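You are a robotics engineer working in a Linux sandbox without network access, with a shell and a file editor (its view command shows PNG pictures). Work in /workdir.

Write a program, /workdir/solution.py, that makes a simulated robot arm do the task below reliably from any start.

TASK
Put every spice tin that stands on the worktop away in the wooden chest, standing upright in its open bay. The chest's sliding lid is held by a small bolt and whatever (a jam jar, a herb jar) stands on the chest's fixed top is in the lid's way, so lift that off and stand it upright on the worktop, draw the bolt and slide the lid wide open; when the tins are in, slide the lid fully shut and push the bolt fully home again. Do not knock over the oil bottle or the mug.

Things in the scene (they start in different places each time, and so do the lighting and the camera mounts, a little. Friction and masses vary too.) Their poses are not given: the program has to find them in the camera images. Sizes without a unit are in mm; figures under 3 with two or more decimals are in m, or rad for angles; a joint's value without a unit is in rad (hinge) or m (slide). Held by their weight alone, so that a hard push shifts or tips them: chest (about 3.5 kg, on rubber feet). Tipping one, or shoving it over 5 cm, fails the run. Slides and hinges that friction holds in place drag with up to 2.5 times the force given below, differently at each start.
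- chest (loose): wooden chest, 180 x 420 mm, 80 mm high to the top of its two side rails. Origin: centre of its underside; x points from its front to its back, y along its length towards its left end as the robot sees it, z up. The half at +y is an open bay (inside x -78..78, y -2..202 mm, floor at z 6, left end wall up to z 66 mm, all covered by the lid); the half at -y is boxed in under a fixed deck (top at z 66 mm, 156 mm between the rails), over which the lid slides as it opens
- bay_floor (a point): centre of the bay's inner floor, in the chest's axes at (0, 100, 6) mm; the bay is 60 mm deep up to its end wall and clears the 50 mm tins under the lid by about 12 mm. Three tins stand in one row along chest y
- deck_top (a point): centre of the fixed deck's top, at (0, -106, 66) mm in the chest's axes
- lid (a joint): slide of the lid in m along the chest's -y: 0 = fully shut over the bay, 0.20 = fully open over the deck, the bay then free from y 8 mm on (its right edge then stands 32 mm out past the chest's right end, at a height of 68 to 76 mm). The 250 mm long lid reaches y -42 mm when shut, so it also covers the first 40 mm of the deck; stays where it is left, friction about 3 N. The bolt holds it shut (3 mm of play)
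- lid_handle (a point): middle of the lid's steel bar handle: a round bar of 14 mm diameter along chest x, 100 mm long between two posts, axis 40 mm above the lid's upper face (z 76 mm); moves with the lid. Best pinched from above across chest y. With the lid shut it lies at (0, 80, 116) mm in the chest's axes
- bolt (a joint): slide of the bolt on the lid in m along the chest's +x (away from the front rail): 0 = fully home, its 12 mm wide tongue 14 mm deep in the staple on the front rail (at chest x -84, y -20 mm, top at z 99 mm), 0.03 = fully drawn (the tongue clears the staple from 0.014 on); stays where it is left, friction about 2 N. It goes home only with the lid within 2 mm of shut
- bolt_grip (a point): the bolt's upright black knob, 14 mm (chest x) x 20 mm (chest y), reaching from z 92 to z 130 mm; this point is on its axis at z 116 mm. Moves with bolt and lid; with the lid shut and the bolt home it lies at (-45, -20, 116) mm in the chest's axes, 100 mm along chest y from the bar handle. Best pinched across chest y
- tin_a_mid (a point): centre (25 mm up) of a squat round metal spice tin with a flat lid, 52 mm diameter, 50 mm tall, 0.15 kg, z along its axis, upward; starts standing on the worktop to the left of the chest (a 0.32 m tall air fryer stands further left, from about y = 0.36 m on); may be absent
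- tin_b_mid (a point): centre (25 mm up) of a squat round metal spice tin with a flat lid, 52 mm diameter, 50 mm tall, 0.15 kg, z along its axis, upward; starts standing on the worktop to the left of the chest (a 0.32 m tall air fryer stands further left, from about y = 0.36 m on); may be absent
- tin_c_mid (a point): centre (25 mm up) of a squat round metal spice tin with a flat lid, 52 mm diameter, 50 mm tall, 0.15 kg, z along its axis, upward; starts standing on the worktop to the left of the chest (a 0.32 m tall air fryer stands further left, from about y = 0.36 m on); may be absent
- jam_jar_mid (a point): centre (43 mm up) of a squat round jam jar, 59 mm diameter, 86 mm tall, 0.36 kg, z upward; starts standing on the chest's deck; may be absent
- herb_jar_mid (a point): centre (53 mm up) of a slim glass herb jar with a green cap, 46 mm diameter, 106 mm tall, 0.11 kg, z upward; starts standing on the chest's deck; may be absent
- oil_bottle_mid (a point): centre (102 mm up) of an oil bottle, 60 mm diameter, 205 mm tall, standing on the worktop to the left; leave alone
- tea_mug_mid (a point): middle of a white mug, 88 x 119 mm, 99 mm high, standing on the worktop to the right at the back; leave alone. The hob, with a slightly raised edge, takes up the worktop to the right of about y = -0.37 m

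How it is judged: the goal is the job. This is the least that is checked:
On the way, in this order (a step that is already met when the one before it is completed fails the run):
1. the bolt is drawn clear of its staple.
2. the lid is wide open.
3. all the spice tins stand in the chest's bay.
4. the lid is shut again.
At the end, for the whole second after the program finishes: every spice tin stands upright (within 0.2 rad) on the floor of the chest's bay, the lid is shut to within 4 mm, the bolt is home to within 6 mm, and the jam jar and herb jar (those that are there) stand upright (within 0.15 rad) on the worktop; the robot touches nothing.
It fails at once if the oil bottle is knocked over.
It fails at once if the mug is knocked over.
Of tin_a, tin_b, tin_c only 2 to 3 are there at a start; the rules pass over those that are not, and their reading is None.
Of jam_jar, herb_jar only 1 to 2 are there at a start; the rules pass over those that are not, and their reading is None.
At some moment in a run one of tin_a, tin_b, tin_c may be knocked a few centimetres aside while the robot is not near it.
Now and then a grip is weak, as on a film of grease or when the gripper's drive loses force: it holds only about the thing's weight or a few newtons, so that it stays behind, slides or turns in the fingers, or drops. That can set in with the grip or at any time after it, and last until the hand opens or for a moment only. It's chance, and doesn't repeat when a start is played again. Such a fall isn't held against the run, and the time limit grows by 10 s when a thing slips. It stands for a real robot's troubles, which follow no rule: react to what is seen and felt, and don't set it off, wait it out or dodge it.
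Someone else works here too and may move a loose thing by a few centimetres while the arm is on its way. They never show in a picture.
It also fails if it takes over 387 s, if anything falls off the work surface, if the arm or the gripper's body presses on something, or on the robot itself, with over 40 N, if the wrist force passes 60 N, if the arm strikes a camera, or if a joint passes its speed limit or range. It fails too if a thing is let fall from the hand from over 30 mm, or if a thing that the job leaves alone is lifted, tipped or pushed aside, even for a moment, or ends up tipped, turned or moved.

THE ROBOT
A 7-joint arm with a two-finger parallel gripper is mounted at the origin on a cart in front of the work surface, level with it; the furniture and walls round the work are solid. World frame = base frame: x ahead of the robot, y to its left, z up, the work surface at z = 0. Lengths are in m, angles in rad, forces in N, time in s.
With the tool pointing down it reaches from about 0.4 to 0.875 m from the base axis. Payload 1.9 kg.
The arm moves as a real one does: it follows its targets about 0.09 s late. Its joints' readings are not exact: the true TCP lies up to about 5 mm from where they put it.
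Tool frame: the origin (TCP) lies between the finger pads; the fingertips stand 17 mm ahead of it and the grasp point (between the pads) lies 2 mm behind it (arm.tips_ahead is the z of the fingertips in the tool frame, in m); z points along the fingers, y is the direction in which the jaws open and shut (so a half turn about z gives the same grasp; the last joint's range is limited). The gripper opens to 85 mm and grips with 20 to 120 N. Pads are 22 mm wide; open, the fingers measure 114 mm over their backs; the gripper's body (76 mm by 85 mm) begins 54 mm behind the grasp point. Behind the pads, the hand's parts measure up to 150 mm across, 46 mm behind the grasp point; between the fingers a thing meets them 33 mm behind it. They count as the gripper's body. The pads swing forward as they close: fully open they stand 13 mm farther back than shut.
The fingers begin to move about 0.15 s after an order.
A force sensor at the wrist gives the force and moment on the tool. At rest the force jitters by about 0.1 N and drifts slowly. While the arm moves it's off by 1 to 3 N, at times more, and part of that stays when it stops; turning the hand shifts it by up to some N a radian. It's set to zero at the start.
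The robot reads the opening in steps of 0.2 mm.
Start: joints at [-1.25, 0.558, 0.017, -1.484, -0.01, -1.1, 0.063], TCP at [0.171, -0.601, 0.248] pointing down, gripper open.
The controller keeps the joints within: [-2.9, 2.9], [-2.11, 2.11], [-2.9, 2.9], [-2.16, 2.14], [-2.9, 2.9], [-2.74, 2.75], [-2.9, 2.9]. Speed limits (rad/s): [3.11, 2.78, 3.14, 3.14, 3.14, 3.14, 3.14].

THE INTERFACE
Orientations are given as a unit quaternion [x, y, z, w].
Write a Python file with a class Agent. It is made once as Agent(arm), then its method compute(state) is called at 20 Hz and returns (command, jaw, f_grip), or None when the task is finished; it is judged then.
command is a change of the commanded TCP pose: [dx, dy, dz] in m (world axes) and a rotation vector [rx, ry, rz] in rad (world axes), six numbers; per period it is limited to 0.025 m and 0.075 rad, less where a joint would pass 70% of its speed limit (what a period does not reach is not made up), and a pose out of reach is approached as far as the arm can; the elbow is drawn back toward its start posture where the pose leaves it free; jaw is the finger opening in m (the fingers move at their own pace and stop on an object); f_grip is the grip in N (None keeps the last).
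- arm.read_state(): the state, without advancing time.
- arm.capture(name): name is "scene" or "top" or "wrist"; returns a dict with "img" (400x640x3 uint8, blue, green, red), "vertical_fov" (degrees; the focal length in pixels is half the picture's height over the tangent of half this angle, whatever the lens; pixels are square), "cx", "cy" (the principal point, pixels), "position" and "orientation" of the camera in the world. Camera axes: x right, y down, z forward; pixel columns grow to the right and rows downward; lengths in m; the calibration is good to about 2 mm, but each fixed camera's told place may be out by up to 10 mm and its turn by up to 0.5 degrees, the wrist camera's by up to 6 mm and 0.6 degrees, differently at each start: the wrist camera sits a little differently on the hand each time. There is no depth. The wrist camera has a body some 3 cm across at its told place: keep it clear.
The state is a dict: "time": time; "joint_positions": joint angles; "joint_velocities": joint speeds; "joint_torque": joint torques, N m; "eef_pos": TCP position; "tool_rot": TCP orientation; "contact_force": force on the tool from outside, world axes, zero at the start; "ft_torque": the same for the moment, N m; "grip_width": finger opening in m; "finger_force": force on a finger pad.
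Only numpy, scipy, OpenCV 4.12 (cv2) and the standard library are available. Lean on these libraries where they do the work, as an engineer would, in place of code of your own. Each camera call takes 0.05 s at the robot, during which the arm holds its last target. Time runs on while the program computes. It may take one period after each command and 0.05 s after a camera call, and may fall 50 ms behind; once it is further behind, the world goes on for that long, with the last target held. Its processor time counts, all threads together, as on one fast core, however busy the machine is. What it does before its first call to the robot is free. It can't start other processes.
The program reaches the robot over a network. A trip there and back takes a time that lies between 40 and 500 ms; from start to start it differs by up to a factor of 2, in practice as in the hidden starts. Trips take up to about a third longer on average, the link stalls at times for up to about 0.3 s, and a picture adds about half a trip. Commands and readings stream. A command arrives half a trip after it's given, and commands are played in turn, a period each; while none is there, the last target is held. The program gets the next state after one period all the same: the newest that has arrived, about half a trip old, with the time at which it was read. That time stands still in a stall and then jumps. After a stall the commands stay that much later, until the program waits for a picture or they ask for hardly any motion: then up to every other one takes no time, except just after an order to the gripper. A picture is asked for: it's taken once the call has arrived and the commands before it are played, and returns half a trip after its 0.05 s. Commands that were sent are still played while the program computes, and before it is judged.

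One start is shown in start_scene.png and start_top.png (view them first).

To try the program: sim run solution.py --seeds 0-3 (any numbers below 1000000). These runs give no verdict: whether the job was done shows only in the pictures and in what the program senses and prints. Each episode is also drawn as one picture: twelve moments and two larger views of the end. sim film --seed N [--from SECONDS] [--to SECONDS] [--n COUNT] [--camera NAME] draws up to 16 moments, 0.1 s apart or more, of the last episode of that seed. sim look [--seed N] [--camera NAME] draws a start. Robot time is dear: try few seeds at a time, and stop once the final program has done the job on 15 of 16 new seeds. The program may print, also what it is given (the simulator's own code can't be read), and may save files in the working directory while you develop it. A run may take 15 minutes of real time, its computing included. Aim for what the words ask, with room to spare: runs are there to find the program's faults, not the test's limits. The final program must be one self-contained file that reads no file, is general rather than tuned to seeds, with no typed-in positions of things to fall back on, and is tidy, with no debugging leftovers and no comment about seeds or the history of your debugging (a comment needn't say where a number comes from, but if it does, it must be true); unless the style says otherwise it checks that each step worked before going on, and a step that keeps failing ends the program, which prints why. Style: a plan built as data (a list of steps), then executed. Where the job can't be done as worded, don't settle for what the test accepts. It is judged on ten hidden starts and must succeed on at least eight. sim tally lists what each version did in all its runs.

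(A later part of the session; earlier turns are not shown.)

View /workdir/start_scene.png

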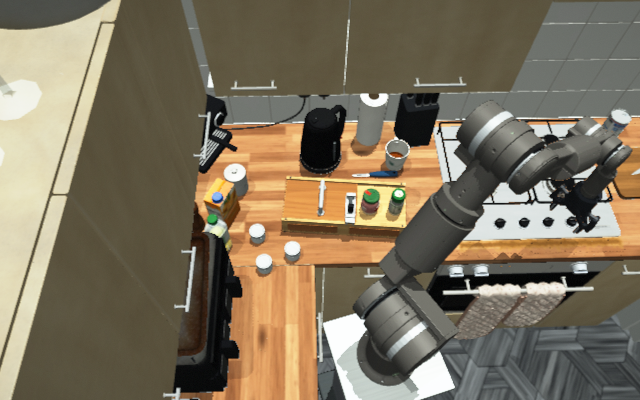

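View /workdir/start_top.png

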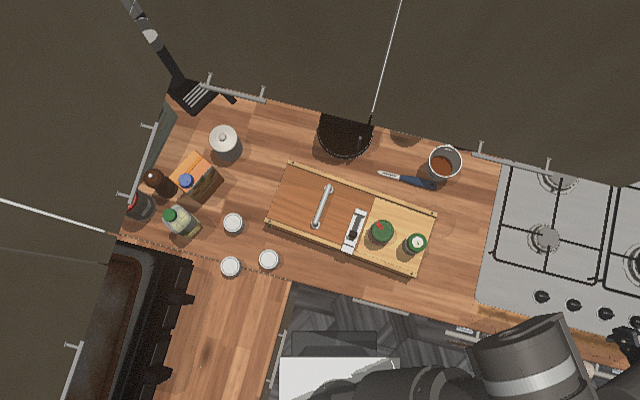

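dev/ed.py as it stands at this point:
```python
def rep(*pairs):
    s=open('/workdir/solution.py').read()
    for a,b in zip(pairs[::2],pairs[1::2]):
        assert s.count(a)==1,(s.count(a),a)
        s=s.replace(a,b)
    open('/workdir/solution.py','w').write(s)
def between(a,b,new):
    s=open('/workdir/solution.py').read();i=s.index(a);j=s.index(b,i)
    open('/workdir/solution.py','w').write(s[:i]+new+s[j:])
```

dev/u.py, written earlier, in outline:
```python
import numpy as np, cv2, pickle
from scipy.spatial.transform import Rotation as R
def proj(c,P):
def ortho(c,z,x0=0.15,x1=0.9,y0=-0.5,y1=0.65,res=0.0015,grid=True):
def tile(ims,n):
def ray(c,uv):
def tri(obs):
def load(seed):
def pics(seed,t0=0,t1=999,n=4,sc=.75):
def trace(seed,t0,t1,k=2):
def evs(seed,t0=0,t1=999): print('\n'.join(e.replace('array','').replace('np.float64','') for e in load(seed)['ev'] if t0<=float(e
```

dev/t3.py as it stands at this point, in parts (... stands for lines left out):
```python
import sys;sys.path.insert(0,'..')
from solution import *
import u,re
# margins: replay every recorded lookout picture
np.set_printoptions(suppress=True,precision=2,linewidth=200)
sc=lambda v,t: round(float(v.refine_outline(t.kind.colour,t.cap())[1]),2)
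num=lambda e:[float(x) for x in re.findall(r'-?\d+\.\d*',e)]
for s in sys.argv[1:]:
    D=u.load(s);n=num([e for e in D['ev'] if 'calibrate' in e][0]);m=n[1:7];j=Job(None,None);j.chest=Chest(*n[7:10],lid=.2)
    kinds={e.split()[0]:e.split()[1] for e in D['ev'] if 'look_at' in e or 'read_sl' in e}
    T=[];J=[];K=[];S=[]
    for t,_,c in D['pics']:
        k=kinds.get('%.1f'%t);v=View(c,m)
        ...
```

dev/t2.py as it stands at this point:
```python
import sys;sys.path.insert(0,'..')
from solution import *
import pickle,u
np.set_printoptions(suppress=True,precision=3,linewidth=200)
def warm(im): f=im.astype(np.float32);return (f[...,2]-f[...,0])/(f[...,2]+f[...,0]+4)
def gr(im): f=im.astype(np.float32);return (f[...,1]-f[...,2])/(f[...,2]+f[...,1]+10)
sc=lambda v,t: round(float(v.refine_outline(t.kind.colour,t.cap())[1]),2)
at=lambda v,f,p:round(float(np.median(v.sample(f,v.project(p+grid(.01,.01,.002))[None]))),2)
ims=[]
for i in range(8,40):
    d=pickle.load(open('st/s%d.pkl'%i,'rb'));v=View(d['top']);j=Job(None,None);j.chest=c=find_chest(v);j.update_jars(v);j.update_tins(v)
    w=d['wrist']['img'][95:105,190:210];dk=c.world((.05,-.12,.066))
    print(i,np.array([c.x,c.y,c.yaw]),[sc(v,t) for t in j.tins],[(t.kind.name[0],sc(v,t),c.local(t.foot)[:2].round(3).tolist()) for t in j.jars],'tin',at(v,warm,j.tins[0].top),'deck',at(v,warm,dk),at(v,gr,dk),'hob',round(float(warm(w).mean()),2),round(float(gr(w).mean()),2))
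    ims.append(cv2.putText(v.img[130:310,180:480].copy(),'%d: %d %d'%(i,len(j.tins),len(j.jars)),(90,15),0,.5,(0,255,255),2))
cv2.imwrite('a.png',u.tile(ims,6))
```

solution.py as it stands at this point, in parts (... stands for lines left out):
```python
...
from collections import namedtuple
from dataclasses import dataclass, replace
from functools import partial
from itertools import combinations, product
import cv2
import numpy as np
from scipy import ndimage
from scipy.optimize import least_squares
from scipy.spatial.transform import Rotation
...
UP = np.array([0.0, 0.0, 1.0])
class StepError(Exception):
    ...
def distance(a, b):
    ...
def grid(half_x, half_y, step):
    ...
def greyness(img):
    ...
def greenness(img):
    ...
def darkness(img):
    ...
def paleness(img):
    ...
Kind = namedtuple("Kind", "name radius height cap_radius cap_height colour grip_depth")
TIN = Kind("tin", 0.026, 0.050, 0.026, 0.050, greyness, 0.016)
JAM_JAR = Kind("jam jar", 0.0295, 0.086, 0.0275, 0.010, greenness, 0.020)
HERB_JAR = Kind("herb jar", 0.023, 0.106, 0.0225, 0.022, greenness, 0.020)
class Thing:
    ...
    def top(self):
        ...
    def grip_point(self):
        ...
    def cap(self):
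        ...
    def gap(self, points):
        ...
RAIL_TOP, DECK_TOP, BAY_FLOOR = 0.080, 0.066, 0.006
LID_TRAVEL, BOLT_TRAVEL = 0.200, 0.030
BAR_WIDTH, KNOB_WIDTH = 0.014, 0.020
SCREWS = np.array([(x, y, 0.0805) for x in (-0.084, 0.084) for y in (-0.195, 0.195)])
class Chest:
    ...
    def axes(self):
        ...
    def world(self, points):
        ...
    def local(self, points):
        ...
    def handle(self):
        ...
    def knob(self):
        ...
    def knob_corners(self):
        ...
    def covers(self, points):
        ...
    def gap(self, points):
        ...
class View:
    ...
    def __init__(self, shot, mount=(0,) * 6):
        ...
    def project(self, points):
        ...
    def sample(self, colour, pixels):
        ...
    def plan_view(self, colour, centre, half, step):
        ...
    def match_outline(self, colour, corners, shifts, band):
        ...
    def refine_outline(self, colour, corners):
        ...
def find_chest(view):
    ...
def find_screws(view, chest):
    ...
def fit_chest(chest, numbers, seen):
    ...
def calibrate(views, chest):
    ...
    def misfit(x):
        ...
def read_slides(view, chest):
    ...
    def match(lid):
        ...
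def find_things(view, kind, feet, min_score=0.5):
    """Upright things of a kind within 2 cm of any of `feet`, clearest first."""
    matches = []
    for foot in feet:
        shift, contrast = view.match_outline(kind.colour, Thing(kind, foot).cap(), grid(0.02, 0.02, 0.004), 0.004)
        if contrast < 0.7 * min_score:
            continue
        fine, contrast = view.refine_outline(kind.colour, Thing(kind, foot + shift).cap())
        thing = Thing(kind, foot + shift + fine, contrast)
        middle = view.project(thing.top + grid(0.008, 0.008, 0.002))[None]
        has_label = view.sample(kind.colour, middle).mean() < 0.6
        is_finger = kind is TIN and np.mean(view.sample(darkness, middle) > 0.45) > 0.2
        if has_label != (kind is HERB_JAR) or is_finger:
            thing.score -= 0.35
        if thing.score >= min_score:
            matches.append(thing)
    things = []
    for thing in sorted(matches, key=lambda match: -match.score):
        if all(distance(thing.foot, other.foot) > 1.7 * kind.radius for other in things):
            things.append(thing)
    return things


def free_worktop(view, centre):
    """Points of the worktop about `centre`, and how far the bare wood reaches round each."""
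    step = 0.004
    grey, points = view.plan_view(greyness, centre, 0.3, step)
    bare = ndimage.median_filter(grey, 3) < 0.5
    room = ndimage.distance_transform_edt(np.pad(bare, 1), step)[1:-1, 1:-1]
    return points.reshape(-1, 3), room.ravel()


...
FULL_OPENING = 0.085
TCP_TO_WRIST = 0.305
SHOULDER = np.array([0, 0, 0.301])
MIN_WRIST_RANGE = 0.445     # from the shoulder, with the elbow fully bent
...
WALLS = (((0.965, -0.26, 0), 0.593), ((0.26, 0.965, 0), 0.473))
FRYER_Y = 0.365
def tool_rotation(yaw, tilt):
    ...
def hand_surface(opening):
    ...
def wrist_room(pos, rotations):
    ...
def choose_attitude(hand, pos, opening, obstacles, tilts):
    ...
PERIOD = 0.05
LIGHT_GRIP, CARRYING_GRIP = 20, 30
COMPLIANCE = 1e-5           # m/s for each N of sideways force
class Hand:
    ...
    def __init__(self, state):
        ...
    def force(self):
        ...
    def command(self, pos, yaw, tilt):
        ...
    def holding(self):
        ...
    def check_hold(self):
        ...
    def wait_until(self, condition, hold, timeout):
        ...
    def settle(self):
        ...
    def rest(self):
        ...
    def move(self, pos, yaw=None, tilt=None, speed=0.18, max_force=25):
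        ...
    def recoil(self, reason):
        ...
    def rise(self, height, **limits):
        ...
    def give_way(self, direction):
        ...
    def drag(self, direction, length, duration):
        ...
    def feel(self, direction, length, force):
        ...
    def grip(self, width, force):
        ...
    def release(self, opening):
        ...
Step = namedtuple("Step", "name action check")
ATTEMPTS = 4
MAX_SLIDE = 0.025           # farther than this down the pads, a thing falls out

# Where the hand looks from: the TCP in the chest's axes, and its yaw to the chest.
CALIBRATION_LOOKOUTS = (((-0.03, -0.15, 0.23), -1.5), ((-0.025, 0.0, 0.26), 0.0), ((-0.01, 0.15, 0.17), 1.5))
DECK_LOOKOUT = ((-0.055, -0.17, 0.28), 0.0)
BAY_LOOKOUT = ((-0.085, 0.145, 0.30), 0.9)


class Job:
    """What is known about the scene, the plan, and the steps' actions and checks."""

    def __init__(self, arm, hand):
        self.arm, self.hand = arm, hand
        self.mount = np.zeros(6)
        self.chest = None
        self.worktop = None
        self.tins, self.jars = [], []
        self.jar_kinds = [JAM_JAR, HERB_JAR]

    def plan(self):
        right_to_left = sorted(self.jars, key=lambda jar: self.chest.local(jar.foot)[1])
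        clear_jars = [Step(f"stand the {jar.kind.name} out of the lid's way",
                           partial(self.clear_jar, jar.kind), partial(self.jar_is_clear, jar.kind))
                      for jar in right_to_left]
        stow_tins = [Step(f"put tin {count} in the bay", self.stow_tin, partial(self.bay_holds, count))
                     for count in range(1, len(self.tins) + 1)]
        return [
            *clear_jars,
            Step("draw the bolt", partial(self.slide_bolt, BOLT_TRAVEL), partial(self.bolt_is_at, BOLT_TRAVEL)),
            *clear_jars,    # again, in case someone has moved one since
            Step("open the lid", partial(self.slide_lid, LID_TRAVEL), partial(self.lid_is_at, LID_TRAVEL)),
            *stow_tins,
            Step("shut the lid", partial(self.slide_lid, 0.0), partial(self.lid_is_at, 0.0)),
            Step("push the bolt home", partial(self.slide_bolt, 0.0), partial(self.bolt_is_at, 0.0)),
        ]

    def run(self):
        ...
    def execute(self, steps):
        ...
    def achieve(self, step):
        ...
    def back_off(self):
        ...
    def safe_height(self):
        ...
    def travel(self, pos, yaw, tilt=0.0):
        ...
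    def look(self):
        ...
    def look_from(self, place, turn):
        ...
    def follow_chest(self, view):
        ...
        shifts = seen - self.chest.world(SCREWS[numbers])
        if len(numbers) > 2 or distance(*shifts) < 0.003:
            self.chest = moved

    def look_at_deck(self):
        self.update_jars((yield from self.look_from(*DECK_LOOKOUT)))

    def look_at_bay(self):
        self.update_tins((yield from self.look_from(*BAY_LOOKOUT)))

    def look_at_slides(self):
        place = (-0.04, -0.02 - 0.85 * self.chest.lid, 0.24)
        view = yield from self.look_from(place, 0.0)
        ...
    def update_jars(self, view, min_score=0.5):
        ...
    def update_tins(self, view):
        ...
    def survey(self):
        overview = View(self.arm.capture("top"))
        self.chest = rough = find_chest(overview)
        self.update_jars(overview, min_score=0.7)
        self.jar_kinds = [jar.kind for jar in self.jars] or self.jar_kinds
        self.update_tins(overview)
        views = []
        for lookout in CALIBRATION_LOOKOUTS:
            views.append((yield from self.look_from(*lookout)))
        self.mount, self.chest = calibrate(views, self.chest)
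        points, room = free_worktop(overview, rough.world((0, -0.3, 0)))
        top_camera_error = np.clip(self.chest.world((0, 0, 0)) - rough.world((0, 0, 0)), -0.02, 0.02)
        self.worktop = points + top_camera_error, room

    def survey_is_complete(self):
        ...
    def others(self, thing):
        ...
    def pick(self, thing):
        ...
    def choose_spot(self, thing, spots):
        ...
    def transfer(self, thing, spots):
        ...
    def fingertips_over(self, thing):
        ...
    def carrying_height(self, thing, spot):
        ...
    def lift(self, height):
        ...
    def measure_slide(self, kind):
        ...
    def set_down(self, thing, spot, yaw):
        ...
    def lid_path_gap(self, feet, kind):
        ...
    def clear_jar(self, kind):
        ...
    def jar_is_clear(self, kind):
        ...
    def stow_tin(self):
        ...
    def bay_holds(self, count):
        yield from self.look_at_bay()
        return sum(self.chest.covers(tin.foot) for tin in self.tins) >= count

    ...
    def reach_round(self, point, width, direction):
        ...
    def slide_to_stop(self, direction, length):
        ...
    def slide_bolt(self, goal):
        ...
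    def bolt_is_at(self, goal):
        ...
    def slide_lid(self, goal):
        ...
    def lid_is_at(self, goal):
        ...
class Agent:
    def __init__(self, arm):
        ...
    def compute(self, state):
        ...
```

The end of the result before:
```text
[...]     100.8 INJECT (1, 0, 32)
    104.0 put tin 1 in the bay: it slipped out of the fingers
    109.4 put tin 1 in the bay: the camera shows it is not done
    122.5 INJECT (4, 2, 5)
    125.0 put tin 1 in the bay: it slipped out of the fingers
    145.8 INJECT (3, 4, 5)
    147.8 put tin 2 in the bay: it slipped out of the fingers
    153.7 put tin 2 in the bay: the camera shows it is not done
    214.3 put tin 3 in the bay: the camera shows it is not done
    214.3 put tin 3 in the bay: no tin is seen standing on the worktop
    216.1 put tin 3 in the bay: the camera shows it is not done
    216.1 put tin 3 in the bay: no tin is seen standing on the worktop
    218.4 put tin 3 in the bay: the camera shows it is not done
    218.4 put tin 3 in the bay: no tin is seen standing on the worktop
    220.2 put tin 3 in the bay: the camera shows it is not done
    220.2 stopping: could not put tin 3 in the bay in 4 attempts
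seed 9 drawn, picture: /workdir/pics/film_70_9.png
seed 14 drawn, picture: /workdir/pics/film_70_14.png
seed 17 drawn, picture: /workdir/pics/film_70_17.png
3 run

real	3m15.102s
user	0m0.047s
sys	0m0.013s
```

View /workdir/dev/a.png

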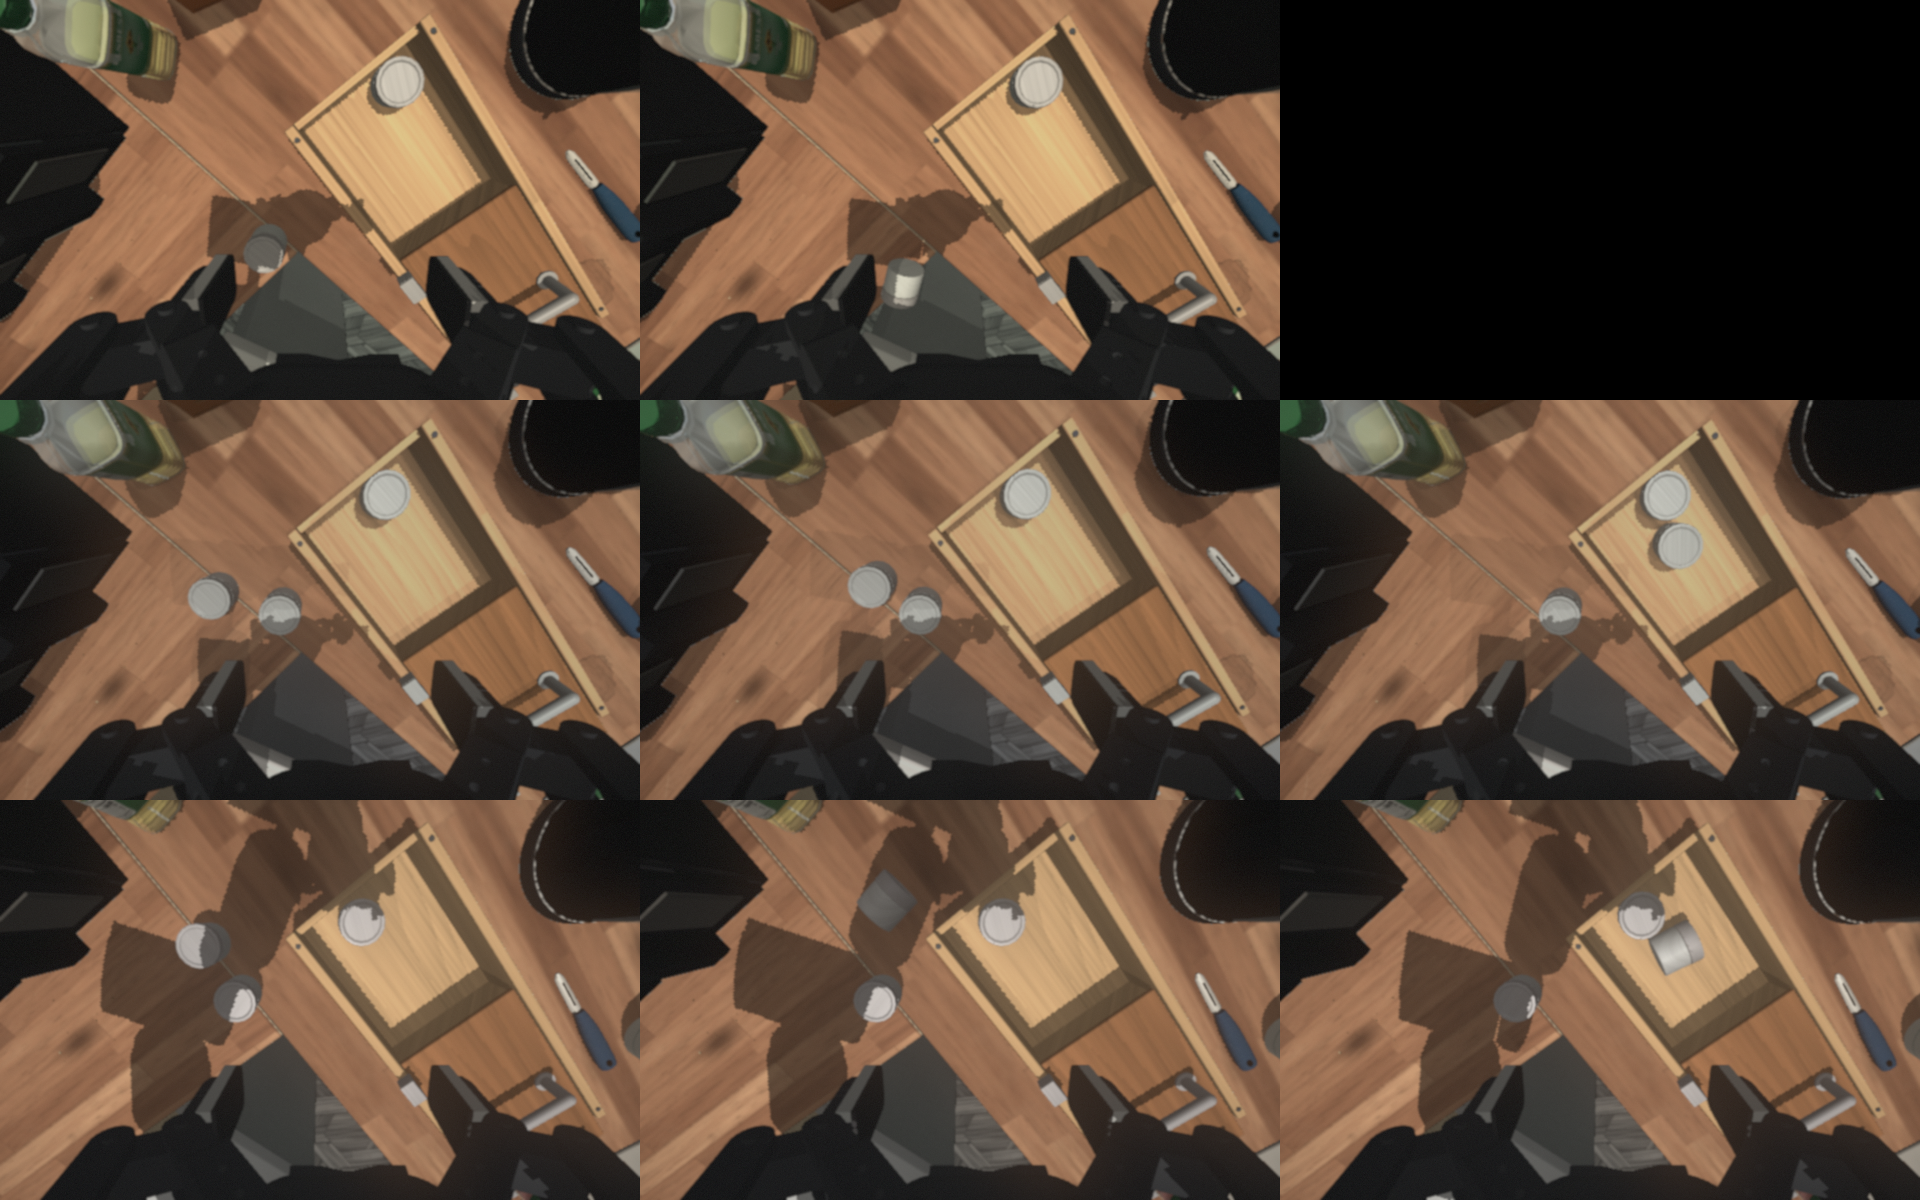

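```bash
cd /workdir/dev; python3 - <<'E'
from ed import *
rep('''            things.append(thing)
    return things
''','''            things.append(thing)
    return [thing for thing in things if kind is not TIN or not has_toppled(view, thing)]


def has_toppled(view, tin):
    """Whether a tin's outline is clearly more like that of one lying on its side."""
    middle = (tin.foot + tin.top) / 2
    turns = [(0, 0)] + [(np.pi / 2, heading) for heading in np.linspace(0, np.pi, 18, endpoint=False)]
    upright, *lying = (view.match_outline(greyness, middle + turn.apply(tin.cap() - middle),
                                          grid(0.004, 0.004, 0.001), 0.002)[1]
                       for turn in Rotation.from_euler("xz", turns))
    return max(lying) > upright + 0.12
''')
E
cat > t5.py <<'E'
import sys;sys.path.insert(0,'..')
import solution
from solution import *
import u,re,pickle
num=lambda e:[float(x) for x in re.findall(r'-?\d+\.\d*',e)]
O=[]
def ht(view,tin):
    middle = (tin.foot + tin.top) / 2
    turns = [(0, 0)] + [(np.pi / 2, heading) for heading in np.linspace(0, np.pi, 18, endpoint=False)]
    upright, *lying = (view.match_outline(greyness, middle + turn.apply(tin.cap() - middle),grid(0.004, 0.004, 0.001), 0.002)[1] for turn in Rotation.from_euler("xz", turns))
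    tin.d=round(float(max(lying)-upright),2);return False
solution.has_toppled=ht
for i in range(8,40):
    v=View(pickle.load(open('st/s%d.pkl'%i,'rb'))['top']);j=Job(None,None);j.chest=find_chest(v);j.update_tins(v);O+=[t.d for t in j.tins]
print('top',len(O),max(O))
for s in sys.argv[1:]:
    D=u.load(s);L=D['log'];n=num([e for e in D['ev'] if 'calibrate' in e][0]);m=n[1:7];j=Job(None,None);j.chest=Chest(*n[7:10],lid=.2);o=[];h=[]
    kinds={e.split()[0]:e.split()[1] for e in D['ev'] if 'look_at' in e or 'read_sl' in e}
    for t,_,c in D['pics'][4:]:
        l=L[np.argmin(abs(L[:,0]-t))];v=View(c,m)
        if kinds.get('%.1f'%t)=='look_at_bay': j.update_tins(v);o+=[(x.d,round(float(x.score),2)) for x in j.tins]
        elif l[3]<.1 and l[10]>.08: h+=[(x.d,round(float(x.score),2)) for x in find_things(v,TIN,[np.r_[l[1:3],0]],.4)]
    print(s,sorted(o)[::-1][:7],'hover',h)
E
python3 t5.py 1 2 3 4 5 9 14 15 17 20 22 23 24 25 31; python3 -c "
from u import *
trace(9,183,187.3,4)"
```

```text
top 76 -0.37
1 [(-0.2, 0.8), (-0.25, 0.69), (-0.28, 0.72), (-0.28, 0.7), (-0.36, 0.87), (-0.38, 0.92), (-0.4, 0.96)] hover [(-0.32, 1.0), (-0.53, 1.0), (-0.43, 0.95)]
2 [(-0.28, 0.84), (-0.31, 0.77), (-0.4, 0.91), (-0.42, 0.91), (-0.47, 1.0), (-0.47, 1.0), (-0.47, 0.92)] hover [(-0.51, 1.0), (-0.5, 0.92), (-0.45, 0.98)]
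3 [(-0.4, 0.99), (-0.42, 0.99), (-0.42, 0.99), (-0.44, 0.95), (-0.5, 1.0), (-0.5, 1.0), (-0.5, 0.98)] hover [(-0.38, 1.0), (-0.4, 0.98)]
4 [(-0.32, 0.85), (-0.39, 0.81), (-0.44, 1.0), (-0.45, 1.0), (-0.45, 1.0), (-0.45, 1.0), (-0.45, 1.0)] hover [(-0.5, 1.0), (-0.53, 1.0), (-0.48, 0.99)]
5 [(-0.29, 0.83), (-0.3, 0.84), (-0.31, 0.83), (-0.31, 0.81), (-0.35, 0.75), (-0.36, 0.97), (-0.37, 0.98)] hover [(-0.52, 1.0), (-0.35, 0.78), (-0.47, 1.0)]
9 [(-0.35, 0.82), (-0.36, 0.98), (-0.38, 0.96), (-0.39, 0.98), (-0.39, 0.98), (-0.4, 0.96), (-0.42, 1.0)] hover [(-0.32, 0.99), (-0.3, 0.97), (-0.55, 0.99), (-0.42, 0.87), (-0.48, 0.99), (-0.46, 0.99)]
14 [(0.35, 0.56), (0.24, 0.54), (0.22, 0.54), (-0.29, 0.79), (-0.3, 0.82), (-0.3, 0.81), (-0.3, 0.81)] hover [(-0.51, 1.0), (-0.51, 1.0), (-0.53, 1.0), (-0.08, 0.55), (-0.07, 0.54), (-0.42, 0.99)]
15 [(-0.37, 0.97), (-0.38, 0.97), (-0.38, 0.97), (-0.5, 0.97), (-0.51, 0.95), (-0.53, 1.0), (-0.53, 1.0)] hover [(-0.52, 1.0), (-0.41, 0.99)]
17 [(-0.32, 0.89), (-0.34, 0.89), (-0.36, 0.99), (-0.36, 0.99), (-0.38, 1.0), (-0.38, 0.99), (-0.5, 1.0)] hover [(-0.4, 1.0), (-0.53, 1.0), (-0.29, 0.72)]
20 [(-0.45, 0.94), (-0.46, 1.0), (-0.46, 0.93), (-0.48, 1.0), (-0.48, 1.0), (-0.49, 1.0), (-0.49, 1.0)] hover [(-0.5, 1.0), (-0.43, 0.98)]
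22 [(-0.34, 0.84), (-0.4, 0.77), (-0.45, 1.0), (-0.46, 1.0), (-0.46, 1.0), (-0.46, 0.99), (-0.47, 1.0)] hover [(-0.51, 1.0), (-0.41, 1.0), (-0.44, 0.99)]
23 [(-0.25, 0.68), (-0.26, 0.68), (-0.27, 0.67), (-0.44, 0.9), (-0.49, 0.91), (-0.51, 1.0), (-0.53, 1.0)] hover [(-0.53, 1.0), (-0.24, 0.65)]
24 [(-0.31, 0.78), (-0.31, 0.74), (-0.43, 0.87), (-0.44, 0.98), (-0.44, 0.87), (-0.45, 0.98), (-0.45, 0.98)] hover [(-0.51, 1.0), (-0.49, 0.97), (-0.36, 0.79)]
25 [(-0.36, 0.83), (-0.36, 0.76), (-0.43, 0.99), (-0.44, 1.0), (-0.44, 1.0), (-0.44, 1.0), (-0.44, 0.99)] hover [(-0.51, 1.0), (-0.51, 1.0), (-0.43, 0.93)]
31 [(-0.42, 0.98), (-0.42, 0.9), (-0.43, 0.97), (-0.43, 0.97), (-0.48, 0.93), (-0.51, 1.0), (-0.51, 0.99)] hover [(-0.52, 1.0), (-0.51, 1.0)]
183.01 p 407.1 185.2 36.3 lead 0.0 -0.2 -2.3 F -0.1 -0.1 -1.3 w 72.0 ff 0.0
183.19 p 407.1 185.2 34.1 lead -0.0 -0.2 -0.1 F 0.1 0.0 -0.8 w 72.0 ff 0.0
183.38 p 407.2 185.2 34.1 lead -0.0 -0.2 -0.1 F 0.0 -0.0 0.1 w 72.0 ff 0.0
183.60 p 407.2 185.2 34.1 lead -0.0 -0.2 -0.1 F 0.0 0.2 0.1 w 72.0 ff 0.0
183.82 p 407.1 185.2 34.1 lead -0.0 -0.2 -0.1 F -0.0 -0.1 0.1 w 70.6 ff 0.0
184.02 p 407.1 185.2 34.1 lead -0.0 -0.2 -0.0 F -0.1 -0.0 0.1 w 64.6 ff 0.0
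184.21 p 407.1 185.2 34.1 lead 0.0 -0.2 -0.0 F 0.0 -0.2 -0.1 w 58.6 ff 0.0
184.38 p 407.1 185.3 34.1 lead 0.0 -0.2 -0.0 F 0.0 -0.1 0.1 w 53.4 ff 0.0
184.61 p 407.1 185.2 34.2 lead -0.0 -0.2 -0.1 F -2.9 -0.4 19.5 w 51.4 ff 28.5
184.80 p 407.1 185.2 34.2 lead -0.0 -0.2 0.2 F -3.0 -0.5 19.4 w 51.4 ff 28.5
185.00 p 407.1 185.2 34.2 lead -0.0 -0.2 1.7 F -2.9 -0.6 19.4 w 51.4 ff 28.5
185.20 p 407.1 185.3 34.2 lead -0.0 -0.2 3.5 F -2.8 -0.5 19.4 w 51.4 ff 28.5
185.39 p 407.1 185.3 34.1 lead 0.0 -0.3 4.8 F 0.0 -0.0 -1.4 w 51.5 ff 17.7
185.62 p 406.3 185.1 35.6 lead 0.8 -0.1 4.6 F -0.1 -0.3 -1.6 w 51.5 ff 13.8
185.81 p 406.3 185.5 38.1 lead 0.9 -0.4 11.3 F 0.0 -0.5 -1.1 w 51.5 ff 12.8
186.01 p 406.0 184.3 39.7 lead 1.2 0.7 26.2 F -0.3 -0.5 -1.7 w 51.5 ff 14.0
186.22 p 403.6 183.9 48.9 lead 3.6 1.1 37.6 F 0.0 0.5 -0.3 w 51.4 ff 14.7
186.42 p 405.9 185.1 66.2 lead 1.2 -0.1 40.9 F 0.7 -0.6 -0.5 w 49.7 ff 14.1
186.61 p 406.6 185.2 84.9 lead 0.5 -0.2 22.2 F 0.3 -1.1 -0.4 w 19.6 ff 0.0
186.80 p 407.3 185.4 105.2 lead -0.2 -0.4 1.9 F -0.7 -0.8 0.2 w 0.0 ff 0.0
186.99 p 408.1 185.8 109.4 lead -0.9 -0.8 -2.3 F -0.3 -0.3 0.0 w 0.0 ff 0.0
187.21 p 407.8 185.6 108.8 lead -0.7 -0.6 -1.6 F 0.2 0.1 0.2 w 0.0 ff 0.0
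```

```bash
cd /workdir/dev; python3 - <<'E'
from ed import *
rep("max(lying) > upright + 0.12","max(lying) > upright","is clearly more like","is more like",
"BAY_LOOKOUT = ((-0.085, 0.145, 0.30), 0.9)","BAY_LOOKOUTS = (((-0.09, 0.135, 0.30), 0.9), ((-0.14, 0.10, 0.33), 0.7))",
'''        self.update_tins((yield from self.look_from(*BAY_LOOKOUT)))
''','''        """Look for the tins, from a second place if one is missing."""
        for lookout in BAY_LOOKOUTS:
            self.update_tins((yield from self.look_from(*lookout)))
            if len(self.tins) >= self.tin_count:
                break
''',
"        self.jar_kinds = [JAM_JAR, HERB_JAR]\n","        self.tin_count, self.jar_kinds = 0, [JAM_JAR, HERB_JAR]\n",
"        self.update_tins(overview)\n","        self.update_tins(overview)\n        self.tin_count = len(self.tins)\n",
"range(1, len(self.tins) + 1)","range(1, self.tin_count + 1)",
'''                return False
        return True
''','''                return False
            print(f"{step.name}: done at {self.hand.state['time']:.0f} s")
        return True
''')
E
sed -n '305,885p' ../solution.py; python3 -m pyflakes ../solution.py; awk 'length>120' ../solution.py
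```

```text
def find_things(view, kind, feet, min_score=0.5):
    """Upright things of a kind within 2 cm of any of `feet`, clearest first."""
    matches = []
    for foot in feet:
        shift, contrast = view.match_outline(kind.colour, Thing(kind, foot).cap(), grid(0.02, 0.02, 0.004), 0.004)
        if contrast < 0.7 * min_score:
            continue
        fine, contrast = view.refine_outline(kind.colour, Thing(kind, foot + shift).cap())
        thing = Thing(kind, foot + shift + fine, contrast)
        middle = view.project(thing.top + grid(0.008, 0.008, 0.002))[None]
        has_label = view.sample(kind.colour, middle).mean() < 0.6
        is_finger = kind is TIN and np.mean(view.sample(darkness, middle) > 0.45) > 0.2
        if has_label != (kind is HERB_JAR) or is_finger:
            thing.score -= 0.35
        if thing.score >= min_score:
            matches.append(thing)
    things = []
    for thing in sorted(matches, key=lambda match: -match.score):
        if all(distance(thing.foot, other.foot) > 1.7 * kind.radius for other in things):
            things.append(thing)
    return [thing for thing in things if kind is not TIN or not has_toppled(view, thing)]


def has_toppled(view, tin):
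    """Whether a tin's outline is more like that of one lying on its side."""
    middle = (tin.foot + tin.top) / 2
    turns = [(0, 0)] + [(np.pi / 2, heading) for heading in np.linspace(0, np.pi, 18, endpoint=False)]
    upright, *lying = (view.match_outline(greyness, middle + turn.apply(tin.cap() - middle),
                                          grid(0.004, 0.004, 0.001), 0.002)[1]
                       for turn in Rotation.from_euler("xz", turns))
    return max(lying) > upright


def free_worktop(view, centre):
    """Points of the worktop about `centre`, and how far the bare wood reaches round each."""
    step = 0.004
    grey, points = view.plan_view(greyness, centre, 0.3, step)
    bare = ndimage.median_filter(grey, 3) < 0.5
    room = ndimage.distance_transform_edt(np.pad(bare, 1), step)[1:-1, 1:-1]
    return points.reshape(-1, 3), room.ravel()


# ------------------------------------------------------------ room for the arm
# The hand points down, turned by `yaw` and leaning by `tilt` about the line
# between its pads. Such a lean leaves the pads flat against an upright thing.

FULL_OPENING = 0.085
TCP_TO_WRIST = 0.305
SHOULDER = np.array([0, 0, 0.301])
MIN_WRIST_RANGE = 0.445     # from the shoulder, with the elbow fully bent
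# Upright planes (normal, offset) before the handles of the back wall units
# and before the left wall units and the air fryer.
WALLS = (((0.965, -0.26, 0), 0.593), ((0.26, 0.965, 0), 0.473))
FRYER_Y = 0.365


def tool_rotation(yaw, tilt):
    yaw, tilt = np.broadcast_arrays(yaw, tilt)
    return Rotation.from_euler("ZYX", np.stack([yaw, tilt, np.full(yaw.shape, np.pi)], -1))


def hand_surface(opening):
    """Points on the fingers, the gripper's body and the camera, in the tool frame."""
    half = opening / 2
    sections = [(0.011, half, 0.013), (0.011, half + 0.012, 0.013), (0.011, half + 0.015, -0.008),
                (0.014, half + 0.019, -0.025), (0.015, half / 2 + 0.048, -0.037),
                (0.018, half / 4 + 0.064, -0.048), (0.018, half / 4 + 0.064, -0.080),
                (0.038, 0.043, -0.056), (0.038, 0.020, -0.056), (0.038, 0.043, -0.090)]
    points = [(x * i, y * j, z) for x, y, z in sections for i in (-1, 0, 1) for j in (-1, 1)]
    return np.array(points + list(product((0.052, 0.094), (-0.027, 0.015), (-0.104, -0.146))))


def wrist_room(pos, rotations):
    """The wrist housing's distance from the walls, and how much nearer the
    shoulder the wrist could come. The housing sticks out to the arm's left."""
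    wrist = pos - rotations.apply(UP * TCP_TO_WRIST)
    bearing = np.arctan2(wrist[..., 1], wrist[..., 0]) + 0.07
    bulge = wrist + 0.1 * np.stack([-np.sin(bearing), np.cos(bearing), 0 * bearing], -1)
    gaps = [offset - ball @ normal - 0.055 for normal, offset in WALLS for ball in (wrist, bulge)]
    return np.min(gaps, axis=0), np.linalg.norm(wrist - SHOULDER, axis=-1) - MIN_WRIST_RANGE


def choose_attitude(hand, pos, opening, obstacles, tilts):
    """The yaw and tilt that leave the arm most room at `pos`, and that room."""
    turns = np.arctan2(pos[1], pos[0]) + np.linspace(-2.4, 2.4, 49)
    yaw, tilt = (a.ravel() for a in np.meshgrid(turns, tilts))
    rotations = tool_rotation(yaw, tilt)
    points = pos + hand_surface(opening) @ rotations.as_matrix().transpose(0, 2, 1)
    walls, reach = wrist_room(pos, rotations)
    gaps = [walls, reach + 0.012, FRYER_Y + 0.01 - points[..., 1].max(1)]
    gaps += [obstacle.gap(points).min(1) for obstacle in obstacles]
    for share in (0.25, 0.5, 0.75):
        on_the_way = tool_rotation(hand.yaw + share * (yaw - hand.yaw), hand.tilt + share * (tilt - hand.tilt))
        gaps.append(wrist_room(hand.pos + share * (pos - hand.pos), on_the_way)[0])
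    crowding = (np.maximum(1 - np.array(gaps) / 0.02, 0) ** 2).sum(0)
    best = np.argmin(crowding + 1.5 * tilt ** 2 + 0.02 * abs(yaw - hand.yaw))
    return yaw[best], tilt[best], np.min(gaps, axis=0)[best]


# -------------------------------------------------------------------- motion

PERIOD = 0.05
LIGHT_GRIP, CARRYING_GRIP = 20, 30
COMPLIANCE = 1e-5           # m/s for each N of sideways force


class Hand:
    """Moves of the gripper, as generators of arm commands."""

    def __init__(self, state):
        self.state = state
        self.opening, self.grip_force = FULL_OPENING, LIGHT_GRIP
        self.held_width = None
        self.rest_force = state["contact_force"]
        self.pos = np.array(state["eef_pos"])
        self.rotation = Rotation.from_quat(state["tool_rot"])
        self.yaw, self.tilt, _ = self.rotation.as_euler("ZYX")

    @property
    def force(self):
        return self.state["contact_force"] - self.rest_force

    def command(self, pos, yaw, tilt):
        rotation = tool_rotation(yaw, tilt)
        change = np.r_[pos - self.pos, (rotation * self.rotation.inv()).as_rotvec()]
        self.pos, self.yaw, self.tilt, self.rotation = pos, yaw, tilt, rotation
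        return change

    @property
    def holding(self):
        return self.held_width is not None and self.state["grip_width"] > self.held_width - 0.008

    def check_hold(self):
        if self.held_width is not None and not self.holding:
            raise StepError("it slipped out of the fingers")

    def wait_until(self, condition, hold, timeout):
        """Stand still until a condition has held for a while by the robot's clock."""
        start = since = self.state["time"]
        while self.state["time"] - since < hold and self.state["time"] - start < timeout:
            before = self.state["time"]
            yield np.zeros(6)
            if not condition() or self.state["time"] - before > 3 * PERIOD:
                since = self.state["time"]

    def settle(self):
        yield from self.wait_until(lambda: np.linalg.norm(self.state["eef_pos"] - self.pos) < 0.003
                                   and np.abs(self.state["joint_velocities"]).max() < 0.03, 0.2, 2.0)

    def rest(self):
        """Come to rest in free air, zero the force and bring the summed-up target
        in line with the measured pose. Small differences are mostly joint friction."""
        yield from self.settle()
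        self.rest_force = self.state["contact_force"]
        offset = self.state["eef_pos"] - self.pos
        turn = (Rotation.from_quat(self.state["tool_rot"]) * self.rotation.inv()).as_rotvec()
        share = 1.0 if np.linalg.norm(offset) > 0.003 or np.linalg.norm(turn) > 0.02 else 0.25
        self.pos = self.pos + share * offset
        self.rotation = Rotation.from_rotvec(share * turn) * self.rotation

    def move(self, pos, yaw=None, tilt=None, speed=0.18, max_force=25):
        start = np.r_[self.pos, self.yaw, self.tilt]
        change = np.r_[pos, self.yaw if yaw is None else yaw, self.tilt if tilt is None else tilt] - start
        duration = 0.25 + max(np.linalg.norm(change[:3]) / speed, abs(change[3]) / 0.8, abs(change[4]) / 0.35)
        for phase in np.linspace(0, np.pi, int(duration / PERIOD) + 1)[1:]:
            self.check_hold()
            if np.linalg.norm(self.force) > max_force:
                yield from self.recoil("the hand met something on its way")
            pose = start + change * (1 - np.cos(phase)) / 2
            yield self.command(pose[:3], *pose[3:])

    def recoil(self, reason):
        """Take the target back to where the arm was last known to be, and give up the move."""
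        yield from self.move(self.state["eef_pos"], speed=0.3, max_force=np.inf)
        raise StepError(reason)

    def rise(self, height, **limits):
        if self.pos[2] < height - 0.003:
            yield from self.move(np.r_[self.pos[:2], height], **limits)

    def give_way(self, direction):
        """One period's shift that eases the force across a direction."""
        across = self.force - direction * (self.force @ direction)
        return across * COMPLIANCE * PERIOD

    def drag(self, direction, length, duration):
        """Move a part along its guide, giving way to the guide's forces; returns its drag."""
        resistance = []
        phases = np.linspace(0, np.pi, int(duration / PERIOD) + 1)
        for advance in np.diff(-np.cos(phases)) * length / 2:
            self.check_hold()
            resistance.append(-self.force @ direction)
            if resistance[-1] > 18 or np.linalg.norm(self.force) > 45:
                yield from self.recoil("it is stuck")
            yield self.command(self.pos + direction * advance + self.give_way(direction), self.yaw, self.tilt)
        return np.median(resistance[len(resistance) // 2:])

    def feel(self, direction, length, force):
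        """Creep on for `length`, or until something pushes back. Past a small lead over
        the arm the target only crawls, so that late readings cannot pile up force."""
        lead, creep, crawl = 0.0012, 0.006 * PERIOD, 0.0008 * PERIOD
        start, measured_start, sent = self.pos, self.state["eef_pos"], 0.0
        while sent < length + 0.003:
            self.check_hold()
            start = start + self.give_way(direction)
            moved = (self.state["eef_pos"] - measured_start) @ direction
            if -self.force @ direction > force or moved >= length:
                yield self.command(start + direction * (min(sent, moved) - 0.0003), self.yaw, self.tilt)
                return
            sent += np.clip(moved + lead - sent, crawl, creep)
            yield self.command(start + direction * sent, self.yaw, self.tilt)

    def grip(self, width, force):
        """Close gently on something of about this width."""
        self.grip_force = force
        while self.opening > width - 0.006:
            self.opening -= 0.0015
            yield np.zeros(6)
        self.opening = 0.0
        yield from self.wait_until(lambda: self.state["grip_width"] < width + 0.004, 0.4, 2.5)
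        if abs(self.state["grip_width"] - width) > 0.007:
            raise StepError(f"the fingers closed to {self.state['grip_width']:.3f} m, not {width:.3f} m")
        self.held_width = self.state["grip_width"]

    def release(self, opening):
        self.opening, self.held_width = opening, None
        yield from self.wait_until(lambda: abs(self.state["grip_width"] - opening) < 0.003, 0.15, 2.5)


# ----------------------------------------------------------------------- job

Step = namedtuple("Step", "name action check")
ATTEMPTS = 4
MAX_SLIDE = 0.025           # farther than this down the pads, a thing falls out

# Where the hand looks from: the TCP in the chest's axes, and its yaw to the chest.
CALIBRATION_LOOKOUTS = (((-0.03, -0.15, 0.23), -1.5), ((-0.025, 0.0, 0.26), 0.0), ((-0.01, 0.15, 0.17), 1.5))
DECK_LOOKOUT = ((-0.055, -0.17, 0.28), 0.0)
BAY_LOOKOUTS = (((-0.09, 0.135, 0.30), 0.9), ((-0.14, 0.10, 0.33), 0.7))


class Job:
    """What is known about the scene, the plan, and the steps' actions and checks."""

    def __init__(self, arm, hand):
        self.arm, self.hand = arm, hand
        self.mount = np.zeros(6)
        self.chest = None
        self.worktop = None
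        self.tins, self.jars = [], []
        self.tin_count, self.jar_kinds = 0, [JAM_JAR, HERB_JAR]

    def plan(self):
        right_to_left = sorted(self.jars, key=lambda jar: self.chest.local(jar.foot)[1])
        clear_jars = [Step(f"stand the {jar.kind.name} out of the lid's way",
                           partial(self.clear_jar, jar.kind), partial(self.jar_is_clear, jar.kind))
                      for jar in right_to_left]
        stow_tins = [Step(f"put tin {count} in the bay", self.stow_tin, partial(self.bay_holds, count))
                     for count in range(1, self.tin_count + 1)]
        return [
            *clear_jars,
            Step("draw the bolt", partial(self.slide_bolt, BOLT_TRAVEL), partial(self.bolt_is_at, BOLT_TRAVEL)),
            *clear_jars,    # again, in case someone has moved one since
            Step("open the lid", partial(self.slide_lid, LID_TRAVEL), partial(self.lid_is_at, LID_TRAVEL)),
            *stow_tins,
            Step("shut the lid", partial(self.slide_lid, 0.0), partial(self.lid_is_at, 0.0)),
            Step("push the bolt home", partial(self.slide_bolt, 0.0), partial(self.bolt_is_at, 0.0)),
        ]

    def run(self):
        survey = [Step("survey the worktop", self.survey, self.survey_is_complete)]
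        if (yield from self.execute(survey)) and (yield from self.execute(self.plan())):
            print("the job is done")

    def execute(self, steps):
        for step in steps:
            if not (yield from self.achieve(step)):
                print(f"stopping: could not {step.name} in {ATTEMPTS} attempts")
                return False
            print(f"{step.name}: done at {self.hand.state['time']:.0f} s")
        return True

    def achieve(self, step):
        """Act until the step's check passes. The check's look also gives the action its fresh picture."""
        for attempt in range(ATTEMPTS + 1):
            try:
                if (yield from step.check()):
                    return True
                if attempt:
                    print(f"{step.name}: the camera shows it is not done")
                if attempt < ATTEMPTS:
                    yield from step.action()
            except StepError as error:
                print(f"{step.name}: {error}")
                yield from self.back_off()
        return False

    def back_off(self):
        hand = self.hand
        yield from hand.settle()
        if hand.opening == 0:
            yield from hand.release(min(max(hand.held_width or 0, hand.state["grip_width"]) + 0.015, FULL_OPENING))
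        yield from hand.rise(self.safe_height(), speed=0.08, max_force=np.inf)
        yield from hand.rest()

    # Getting about and looking

    def safe_height(self):
        return max([0.13] + [thing.top[2] for thing in self.tins + self.jars]) + 0.04

    def travel(self, pos, yaw, tilt=0.0):
        """Take the empty hand over everything to a pose and rest there."""
        hand, height = self.hand, self.safe_height()
        yield from hand.rise(height)
        yield from hand.move(np.r_[pos[:2], max(pos[2], height)], yaw, tilt)
        if pos[2] < height:
            yield from hand.move(pos)
        yield from hand.rest()

    def look(self):
        return View(self.arm.capture("wrist"), self.mount)

    def look_from(self, place, turn):
        """Look from a place in the chest's axes, following the chest if it has moved."""
        self.hand.opening = FULL_OPENING
        yield from self.travel(self.chest.world(place), self.chest.yaw + turn)
        view = self.look()
        self.follow_chest(view)
        return view

    def follow_chest(self, view):
        """Update the chest's pose from its screws, unless something hides them."""
        try:
            numbers, seen, moved = find_screws(view, self.chest)
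        except StepError:
            return
        shifts = seen - self.chest.world(SCREWS[numbers])
        if len(numbers) > 2 or distance(*shifts) < 0.003:
            self.chest = moved

    def look_at_deck(self):
        self.update_jars((yield from self.look_from(*DECK_LOOKOUT)))

    def look_at_bay(self):
        """Look for the tins, from a second place if one is missing."""
        for lookout in BAY_LOOKOUTS:
            self.update_tins((yield from self.look_from(*lookout)))
            if len(self.tins) >= self.tin_count:
                break

    def look_at_slides(self):
        place = (-0.04, -0.02 - 0.85 * self.chest.lid, 0.24)
        view = yield from self.look_from(place, 0.0)
        self.chest = read_slides(view, self.chest)

    def update_jars(self, view, min_score=0.5):
        chest = self.chest
        deck = chest.world((0, -0.12, DECK_TOP) + grid(0.06, 0.09, 0.03))
        beside = chest.world((-0.03, -0.27, 0) + grid(0.15, 0.12, 0.03))
        found = []
        for kind in self.jar_kinds:
            found += [jar for jar in find_things(view, kind, deck, min_score) if chest.covers(jar.foot)]
            found += [jar for jar in find_things(view, kind, beside, min_score) if not chest.covers(jar.foot)]
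        self.jars = []
        for jar in sorted(found, key=lambda jar: -jar.score):
            if all(jar.kind is not other.kind and distance(jar.foot, other.foot) > 0.045 for other in self.jars):
                self.jars.append(jar)

    def update_tins(self, view):
        chest = self.chest
        bay = chest.world((0, 0.1, BAY_FLOOR) + grid(0.06, 0.09, 0.03))
        beside = chest.world((-0.12, 0.2, 0) + grid(0.21, 0.21, 0.03))
        self.tins = [tin for tin in find_things(view, TIN, beside)
                     if not chest.covers(tin.foot) and tin.foot[1] < FRYER_Y + 0.02]
        if chest.lid > LID_TRAVEL / 2:
            self.tins += [tin for tin in find_things(view, TIN, bay) if chest.covers(tin.foot)]

    def survey(self):
        overview = View(self.arm.capture("top"))
        self.chest = rough = find_chest(overview)
        self.update_jars(overview, min_score=0.7)
        self.jar_kinds = [jar.kind for jar in self.jars] or self.jar_kinds
        self.update_tins(overview)
        self.tin_count = len(self.tins)
        views = []
        for lookout in CALIBRATION_LOOKOUTS:
            views.append((yield from self.look_from(*lookout)))
        self.mount, self.chest = calibrate(views, self.chest)
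        points, room = free_worktop(overview, rough.world((0, -0.3, 0)))
        top_camera_error = np.clip(self.chest.world((0, 0, 0)) - rough.world((0, 0, 0)), -0.02, 0.02)
        self.worktop = points + top_camera_error, room

    def survey_is_complete(self):
        yield from self.hand.settle()
        return self.worktop is not None and self.tins and self.jars

    # Tins and jars

    def others(self, thing):
        return [other for other in self.tins + self.jars if other is not thing]

    def pick(self, thing):
        """Hover just over a thing until it is seen where expected, then grip it."""
        hand, kind = self.hand, thing.kind
        opening = 2 * kind.radius + 0.02
        for tries in range(3):
            yaw, tilt, room = choose_attitude(hand, thing.grip_point, opening, [self.chest, *self.others(thing)],
                                              np.linspace(-0.5, 0.5, 21))
            if room < -0.004:
                raise StepError(f"there is no room to grip the {kind.name}")
            yield from (hand.move if tries else self.travel)(thing.top + UP * 0.045, yaw, tilt)
            yield from hand.rest()
            found = find_things(self.look(), kind, thing.foot + grid(0.04, 0.04, 0.04), 0.4)
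            if not found:
                raise StepError(f"the {kind.name} is no longer there")
            expected = thing.foot
            thing.foot = min((seen.foot for seen in found), key=partial(distance, expected))
            if distance(thing.foot, expected) < 0.005:
                break
        else:
            raise StepError(f"the {kind.name} keeps moving")
        hand.opening = opening
        yield from hand.move(thing.top + UP * 0.025)
        yield from hand.move(thing.grip_point, speed=0.04, max_force=12)
        yield from hand.rest()
        yield from hand.grip(2 * kind.radius, CARRYING_GRIP)

    def choose_spot(self, thing, spots):
        """The first of the spots with room for the hand, else the roomiest; and the yaw for it."""
        options = []
        for spot in spots:
            yaw, _, room = choose_attitude(self.hand, Thing(thing.kind, spot).grip_point, 2 * thing.kind.radius + 0.012,
                                           [self.chest, *self.others(thing)], [self.hand.tilt])
            options.append((room, spot, yaw))
            if room > 0.004:
                break
        return max(options, key=lambda option: option[0])[1:]

    def transfer(self, thing, spots):
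        """Move a thing to one of the spots. If it hangs badly or the way is blocked, put it back."""
        hand = self.hand
        if not len(spots):
            raise StepError(f"there is no free place for the {thing.kind.name}")
        yield from self.pick(thing)
        origin, origin_yaw = thing.foot, hand.yaw
        spot, yaw = self.choose_spot(thing, spots)
        height = self.carrying_height(thing, spot)
        try:
            yield from self.lift(height)
            if (yield from self.measure_slide(thing.kind)) > 0.010:
                raise StepError("it slid down in the fingers")
            yield from self.set_down(thing, spot, yaw)
        except StepError:
            yield from hand.settle()
            if hand.holding:
                yield from self.lift(height)
                yield from self.set_down(thing, origin, origin_yaw)
            raise

    def fingertips_over(self, thing):
        """The TCP's place with the shut fingertips just clear of a thing's top."""
        return thing.top + UP * (self.arm.tips_ahead + 0.005)

    def carrying_height(self, thing, spot):
        """The lowest TCP height that takes a thing safely over what is on its way."""
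        way = np.linspace(thing.foot, spot, 20)
        passed = [other.top[2] for other in self.others(thing)
                  if distance(way, other.foot).min() < thing.kind.radius + other.kind.radius + 0.015]
        over_obstacles = Thing(thing.kind, UP * (max([RAIL_TOP] + passed) + 0.02)).grip_point
        return max(over_obstacles[2], self.fingertips_over(thing)[2])

    def lift(self, height):
        """Start slowly: closing the fingers has pressed the thing down."""
        yield from self.hand.move(self.hand.pos + UP * 0.005, speed=0.008, max_force=50)
        yield from self.hand.rise(height, speed=0.08, max_force=50)

    def measure_slide(self, kind):
        """See how far the held thing has slid down in the fingers."""
        yield from self.hand.rest()
        self.hand.check_hold()
        held = Thing(kind, self.hand.pos - UP * (kind.height - kind.grip_depth))
        slides = np.outer(np.arange(0, MAX_SLIDE, 0.001), -UP)
        view = self.look()
        slide, contrast = view.match_outline(kind.colour, held.cap(), slides, 0.001)
        slight, slight_contrast = view.match_outline(kind.colour, held.cap(), slides[:3], 0.001)
        return -(slide if contrast > slight_contrast + 0.2 else slight)[2]

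    def set_down(self, thing, spot, yaw):
        """Carry the lifted thing to a spot, lower it until it is felt to stand, and let go."""
        hand, placed = self.hand, Thing(thing.kind, spot)
        yield from hand.move(np.r_[spot[:2], hand.pos[2]], yaw, speed=0.14)
        # News of a drop comes late, so pause where the fingers could not strike the fallen thing.
        yield from hand.move(self.fingertips_over(placed), speed=0.07, max_force=15)
        slide = yield from self.measure_slide(thing.kind)
        hand.grip_force = LIGHT_GRIP
        yield from hand.move(placed.grip_point + UP * (slide + 0.002), speed=0.035, max_force=15)
        yield from hand.settle()
        yield from hand.feel(-UP, slide + 0.007, 2.0)
        yield from hand.release(2 * thing.kind.radius + 0.014)
        thing.foot = spot
        yield from hand.rise(self.safe_height(), speed=0.12)

    def lid_path_gap(self, feet, kind):
        """How far jars standing at `feet` keep clear of the chest and its opened lid."""
        outside = np.abs(self.chest.local(feet)[..., :2] - (0, -0.016)) - (0.090, 0.226)
        return np.linalg.norm(np.maximum(outside, 0), axis=-1) - kind.radius

    def clear_jar(self, kind):
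        jar = next((jar for jar in self.jars if jar.kind is kind), None)
        if jar is None:
            raise StepError(f"the {kind.name} is not seen standing anywhere")
        spots, bare = self.worktop
        walls, reach = wrist_room(spots + UP * (kind.height - kind.grip_depth), tool_rotation(0, 0))
        room = np.min([bare - kind.radius, self.lid_path_gap(spots, kind), walls, reach + 0.025,
                       *(other.gap(spots) - kind.radius for other in self.others(jar))], axis=0)
        # Roomy first, then far from the worktop's front edge.
        order = np.argsort(-np.minimum(room, 0.028) - 0.05 * spots[:, 0])
        yield from self.transfer(jar, spots[order[room[order] > 0.008]][:200:8])

    def jar_is_clear(self, kind):
        yield from self.look_at_deck()
        return any(jar.kind is kind and self.lid_path_gap(jar.foot, kind) > 0.004 for jar in self.jars)

    def stow_tin(self):
        outside = [tin for tin in self.tins if not self.chest.covers(tin.foot)]
        if not outside:
            raise StepError("no tin is seen standing on the worktop")
        # The tin nearest the left wall needs most lean, for which the empty bay has most room.
        tin = max(outside, key=lambda tin: tin.foot @ WALLS[1][0])
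        # Fill the bay's middle row from its left end.
        spots = self.chest.world([(x, y, BAY_FLOOR) for x in (0, -0.02, 0.02, -0.04, 0.04)
                                  for y in np.arange(0.168, 0.039, -0.004)])
        for other in self.others(tin):
            spots = spots[other.gap(spots) > TIN.radius + 0.006]
        yield from self.transfer(tin, spots)

    def bay_holds(self, count):
        yield from self.look_at_bay()
        return sum(self.chest.covers(tin.foot) for tin in self.tins) >= count

    # Bolt and lid

    def reach_round(self, point, width, direction):
        """Put the open fingers either side of a part. Coming in along its stroke
        spares the joints a reversal, and the jerk of it, once the part is held."""
        hand = self.hand
        hand.opening = width + 0.03
        run_up = point - direction * 0.008
        yield from self.travel(run_up + UP * 0.055, self.chest.yaw)
        yield from hand.move(run_up, speed=0.05, max_force=12)
        yield from hand.move(point, speed=0.012, max_force=12)
        yield from hand.rest()

    def slide_to_stop(self, direction, length):
        """Slide the part in the fingers, feel for its stop `length` away, and leave it."""
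        hand = self.hand
        drag = yield from hand.drag(direction, max(length - 0.0015, 0), 2.5 + length / 0.06)
        yield from hand.settle()
        yield from hand.feel(direction, 0.006, np.clip(drag, 2, 8) + 4)
        yield from hand.release(hand.state["grip_width"] + 0.025)
        yield from hand.rise(self.safe_height())

    def slide_bolt(self, goal):
        direction = self.chest.axes[0] * (1 if goal else -1)
        # Pinching where the knob belongs with the lid shut keeps the bolt in line with its staple.
        yield from self.reach_round(replace(self.chest, lid=0.0).knob() + UP * 0.006, KNOB_WIDTH, direction)
        yield from self.hand.grip(KNOB_WIDTH, LIGHT_GRIP)
        yield from self.slide_to_stop(direction, abs(goal - self.chest.bolt))

    def bolt_is_at(self, goal):
        yield from self.look_at_slides()
        return abs(self.chest.bolt - goal) < 0.003

    def slide_lid(self, goal):
        """The fingers close round the bar with a little play: clamped to it,
        the arm's wobble would lift and shift the whole chest."""
        play = 0.001
        direction = self.chest.axes[1] * (-1 if goal else 1)
        yield from self.reach_round(self.chest.handle(), BAR_WIDTH, direction)
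        yield from self.hand.release(BAR_WIDTH + 2 * play)
        yield from self.slide_to_stop(direction, abs(goal - self.chest.lid) + play)
```

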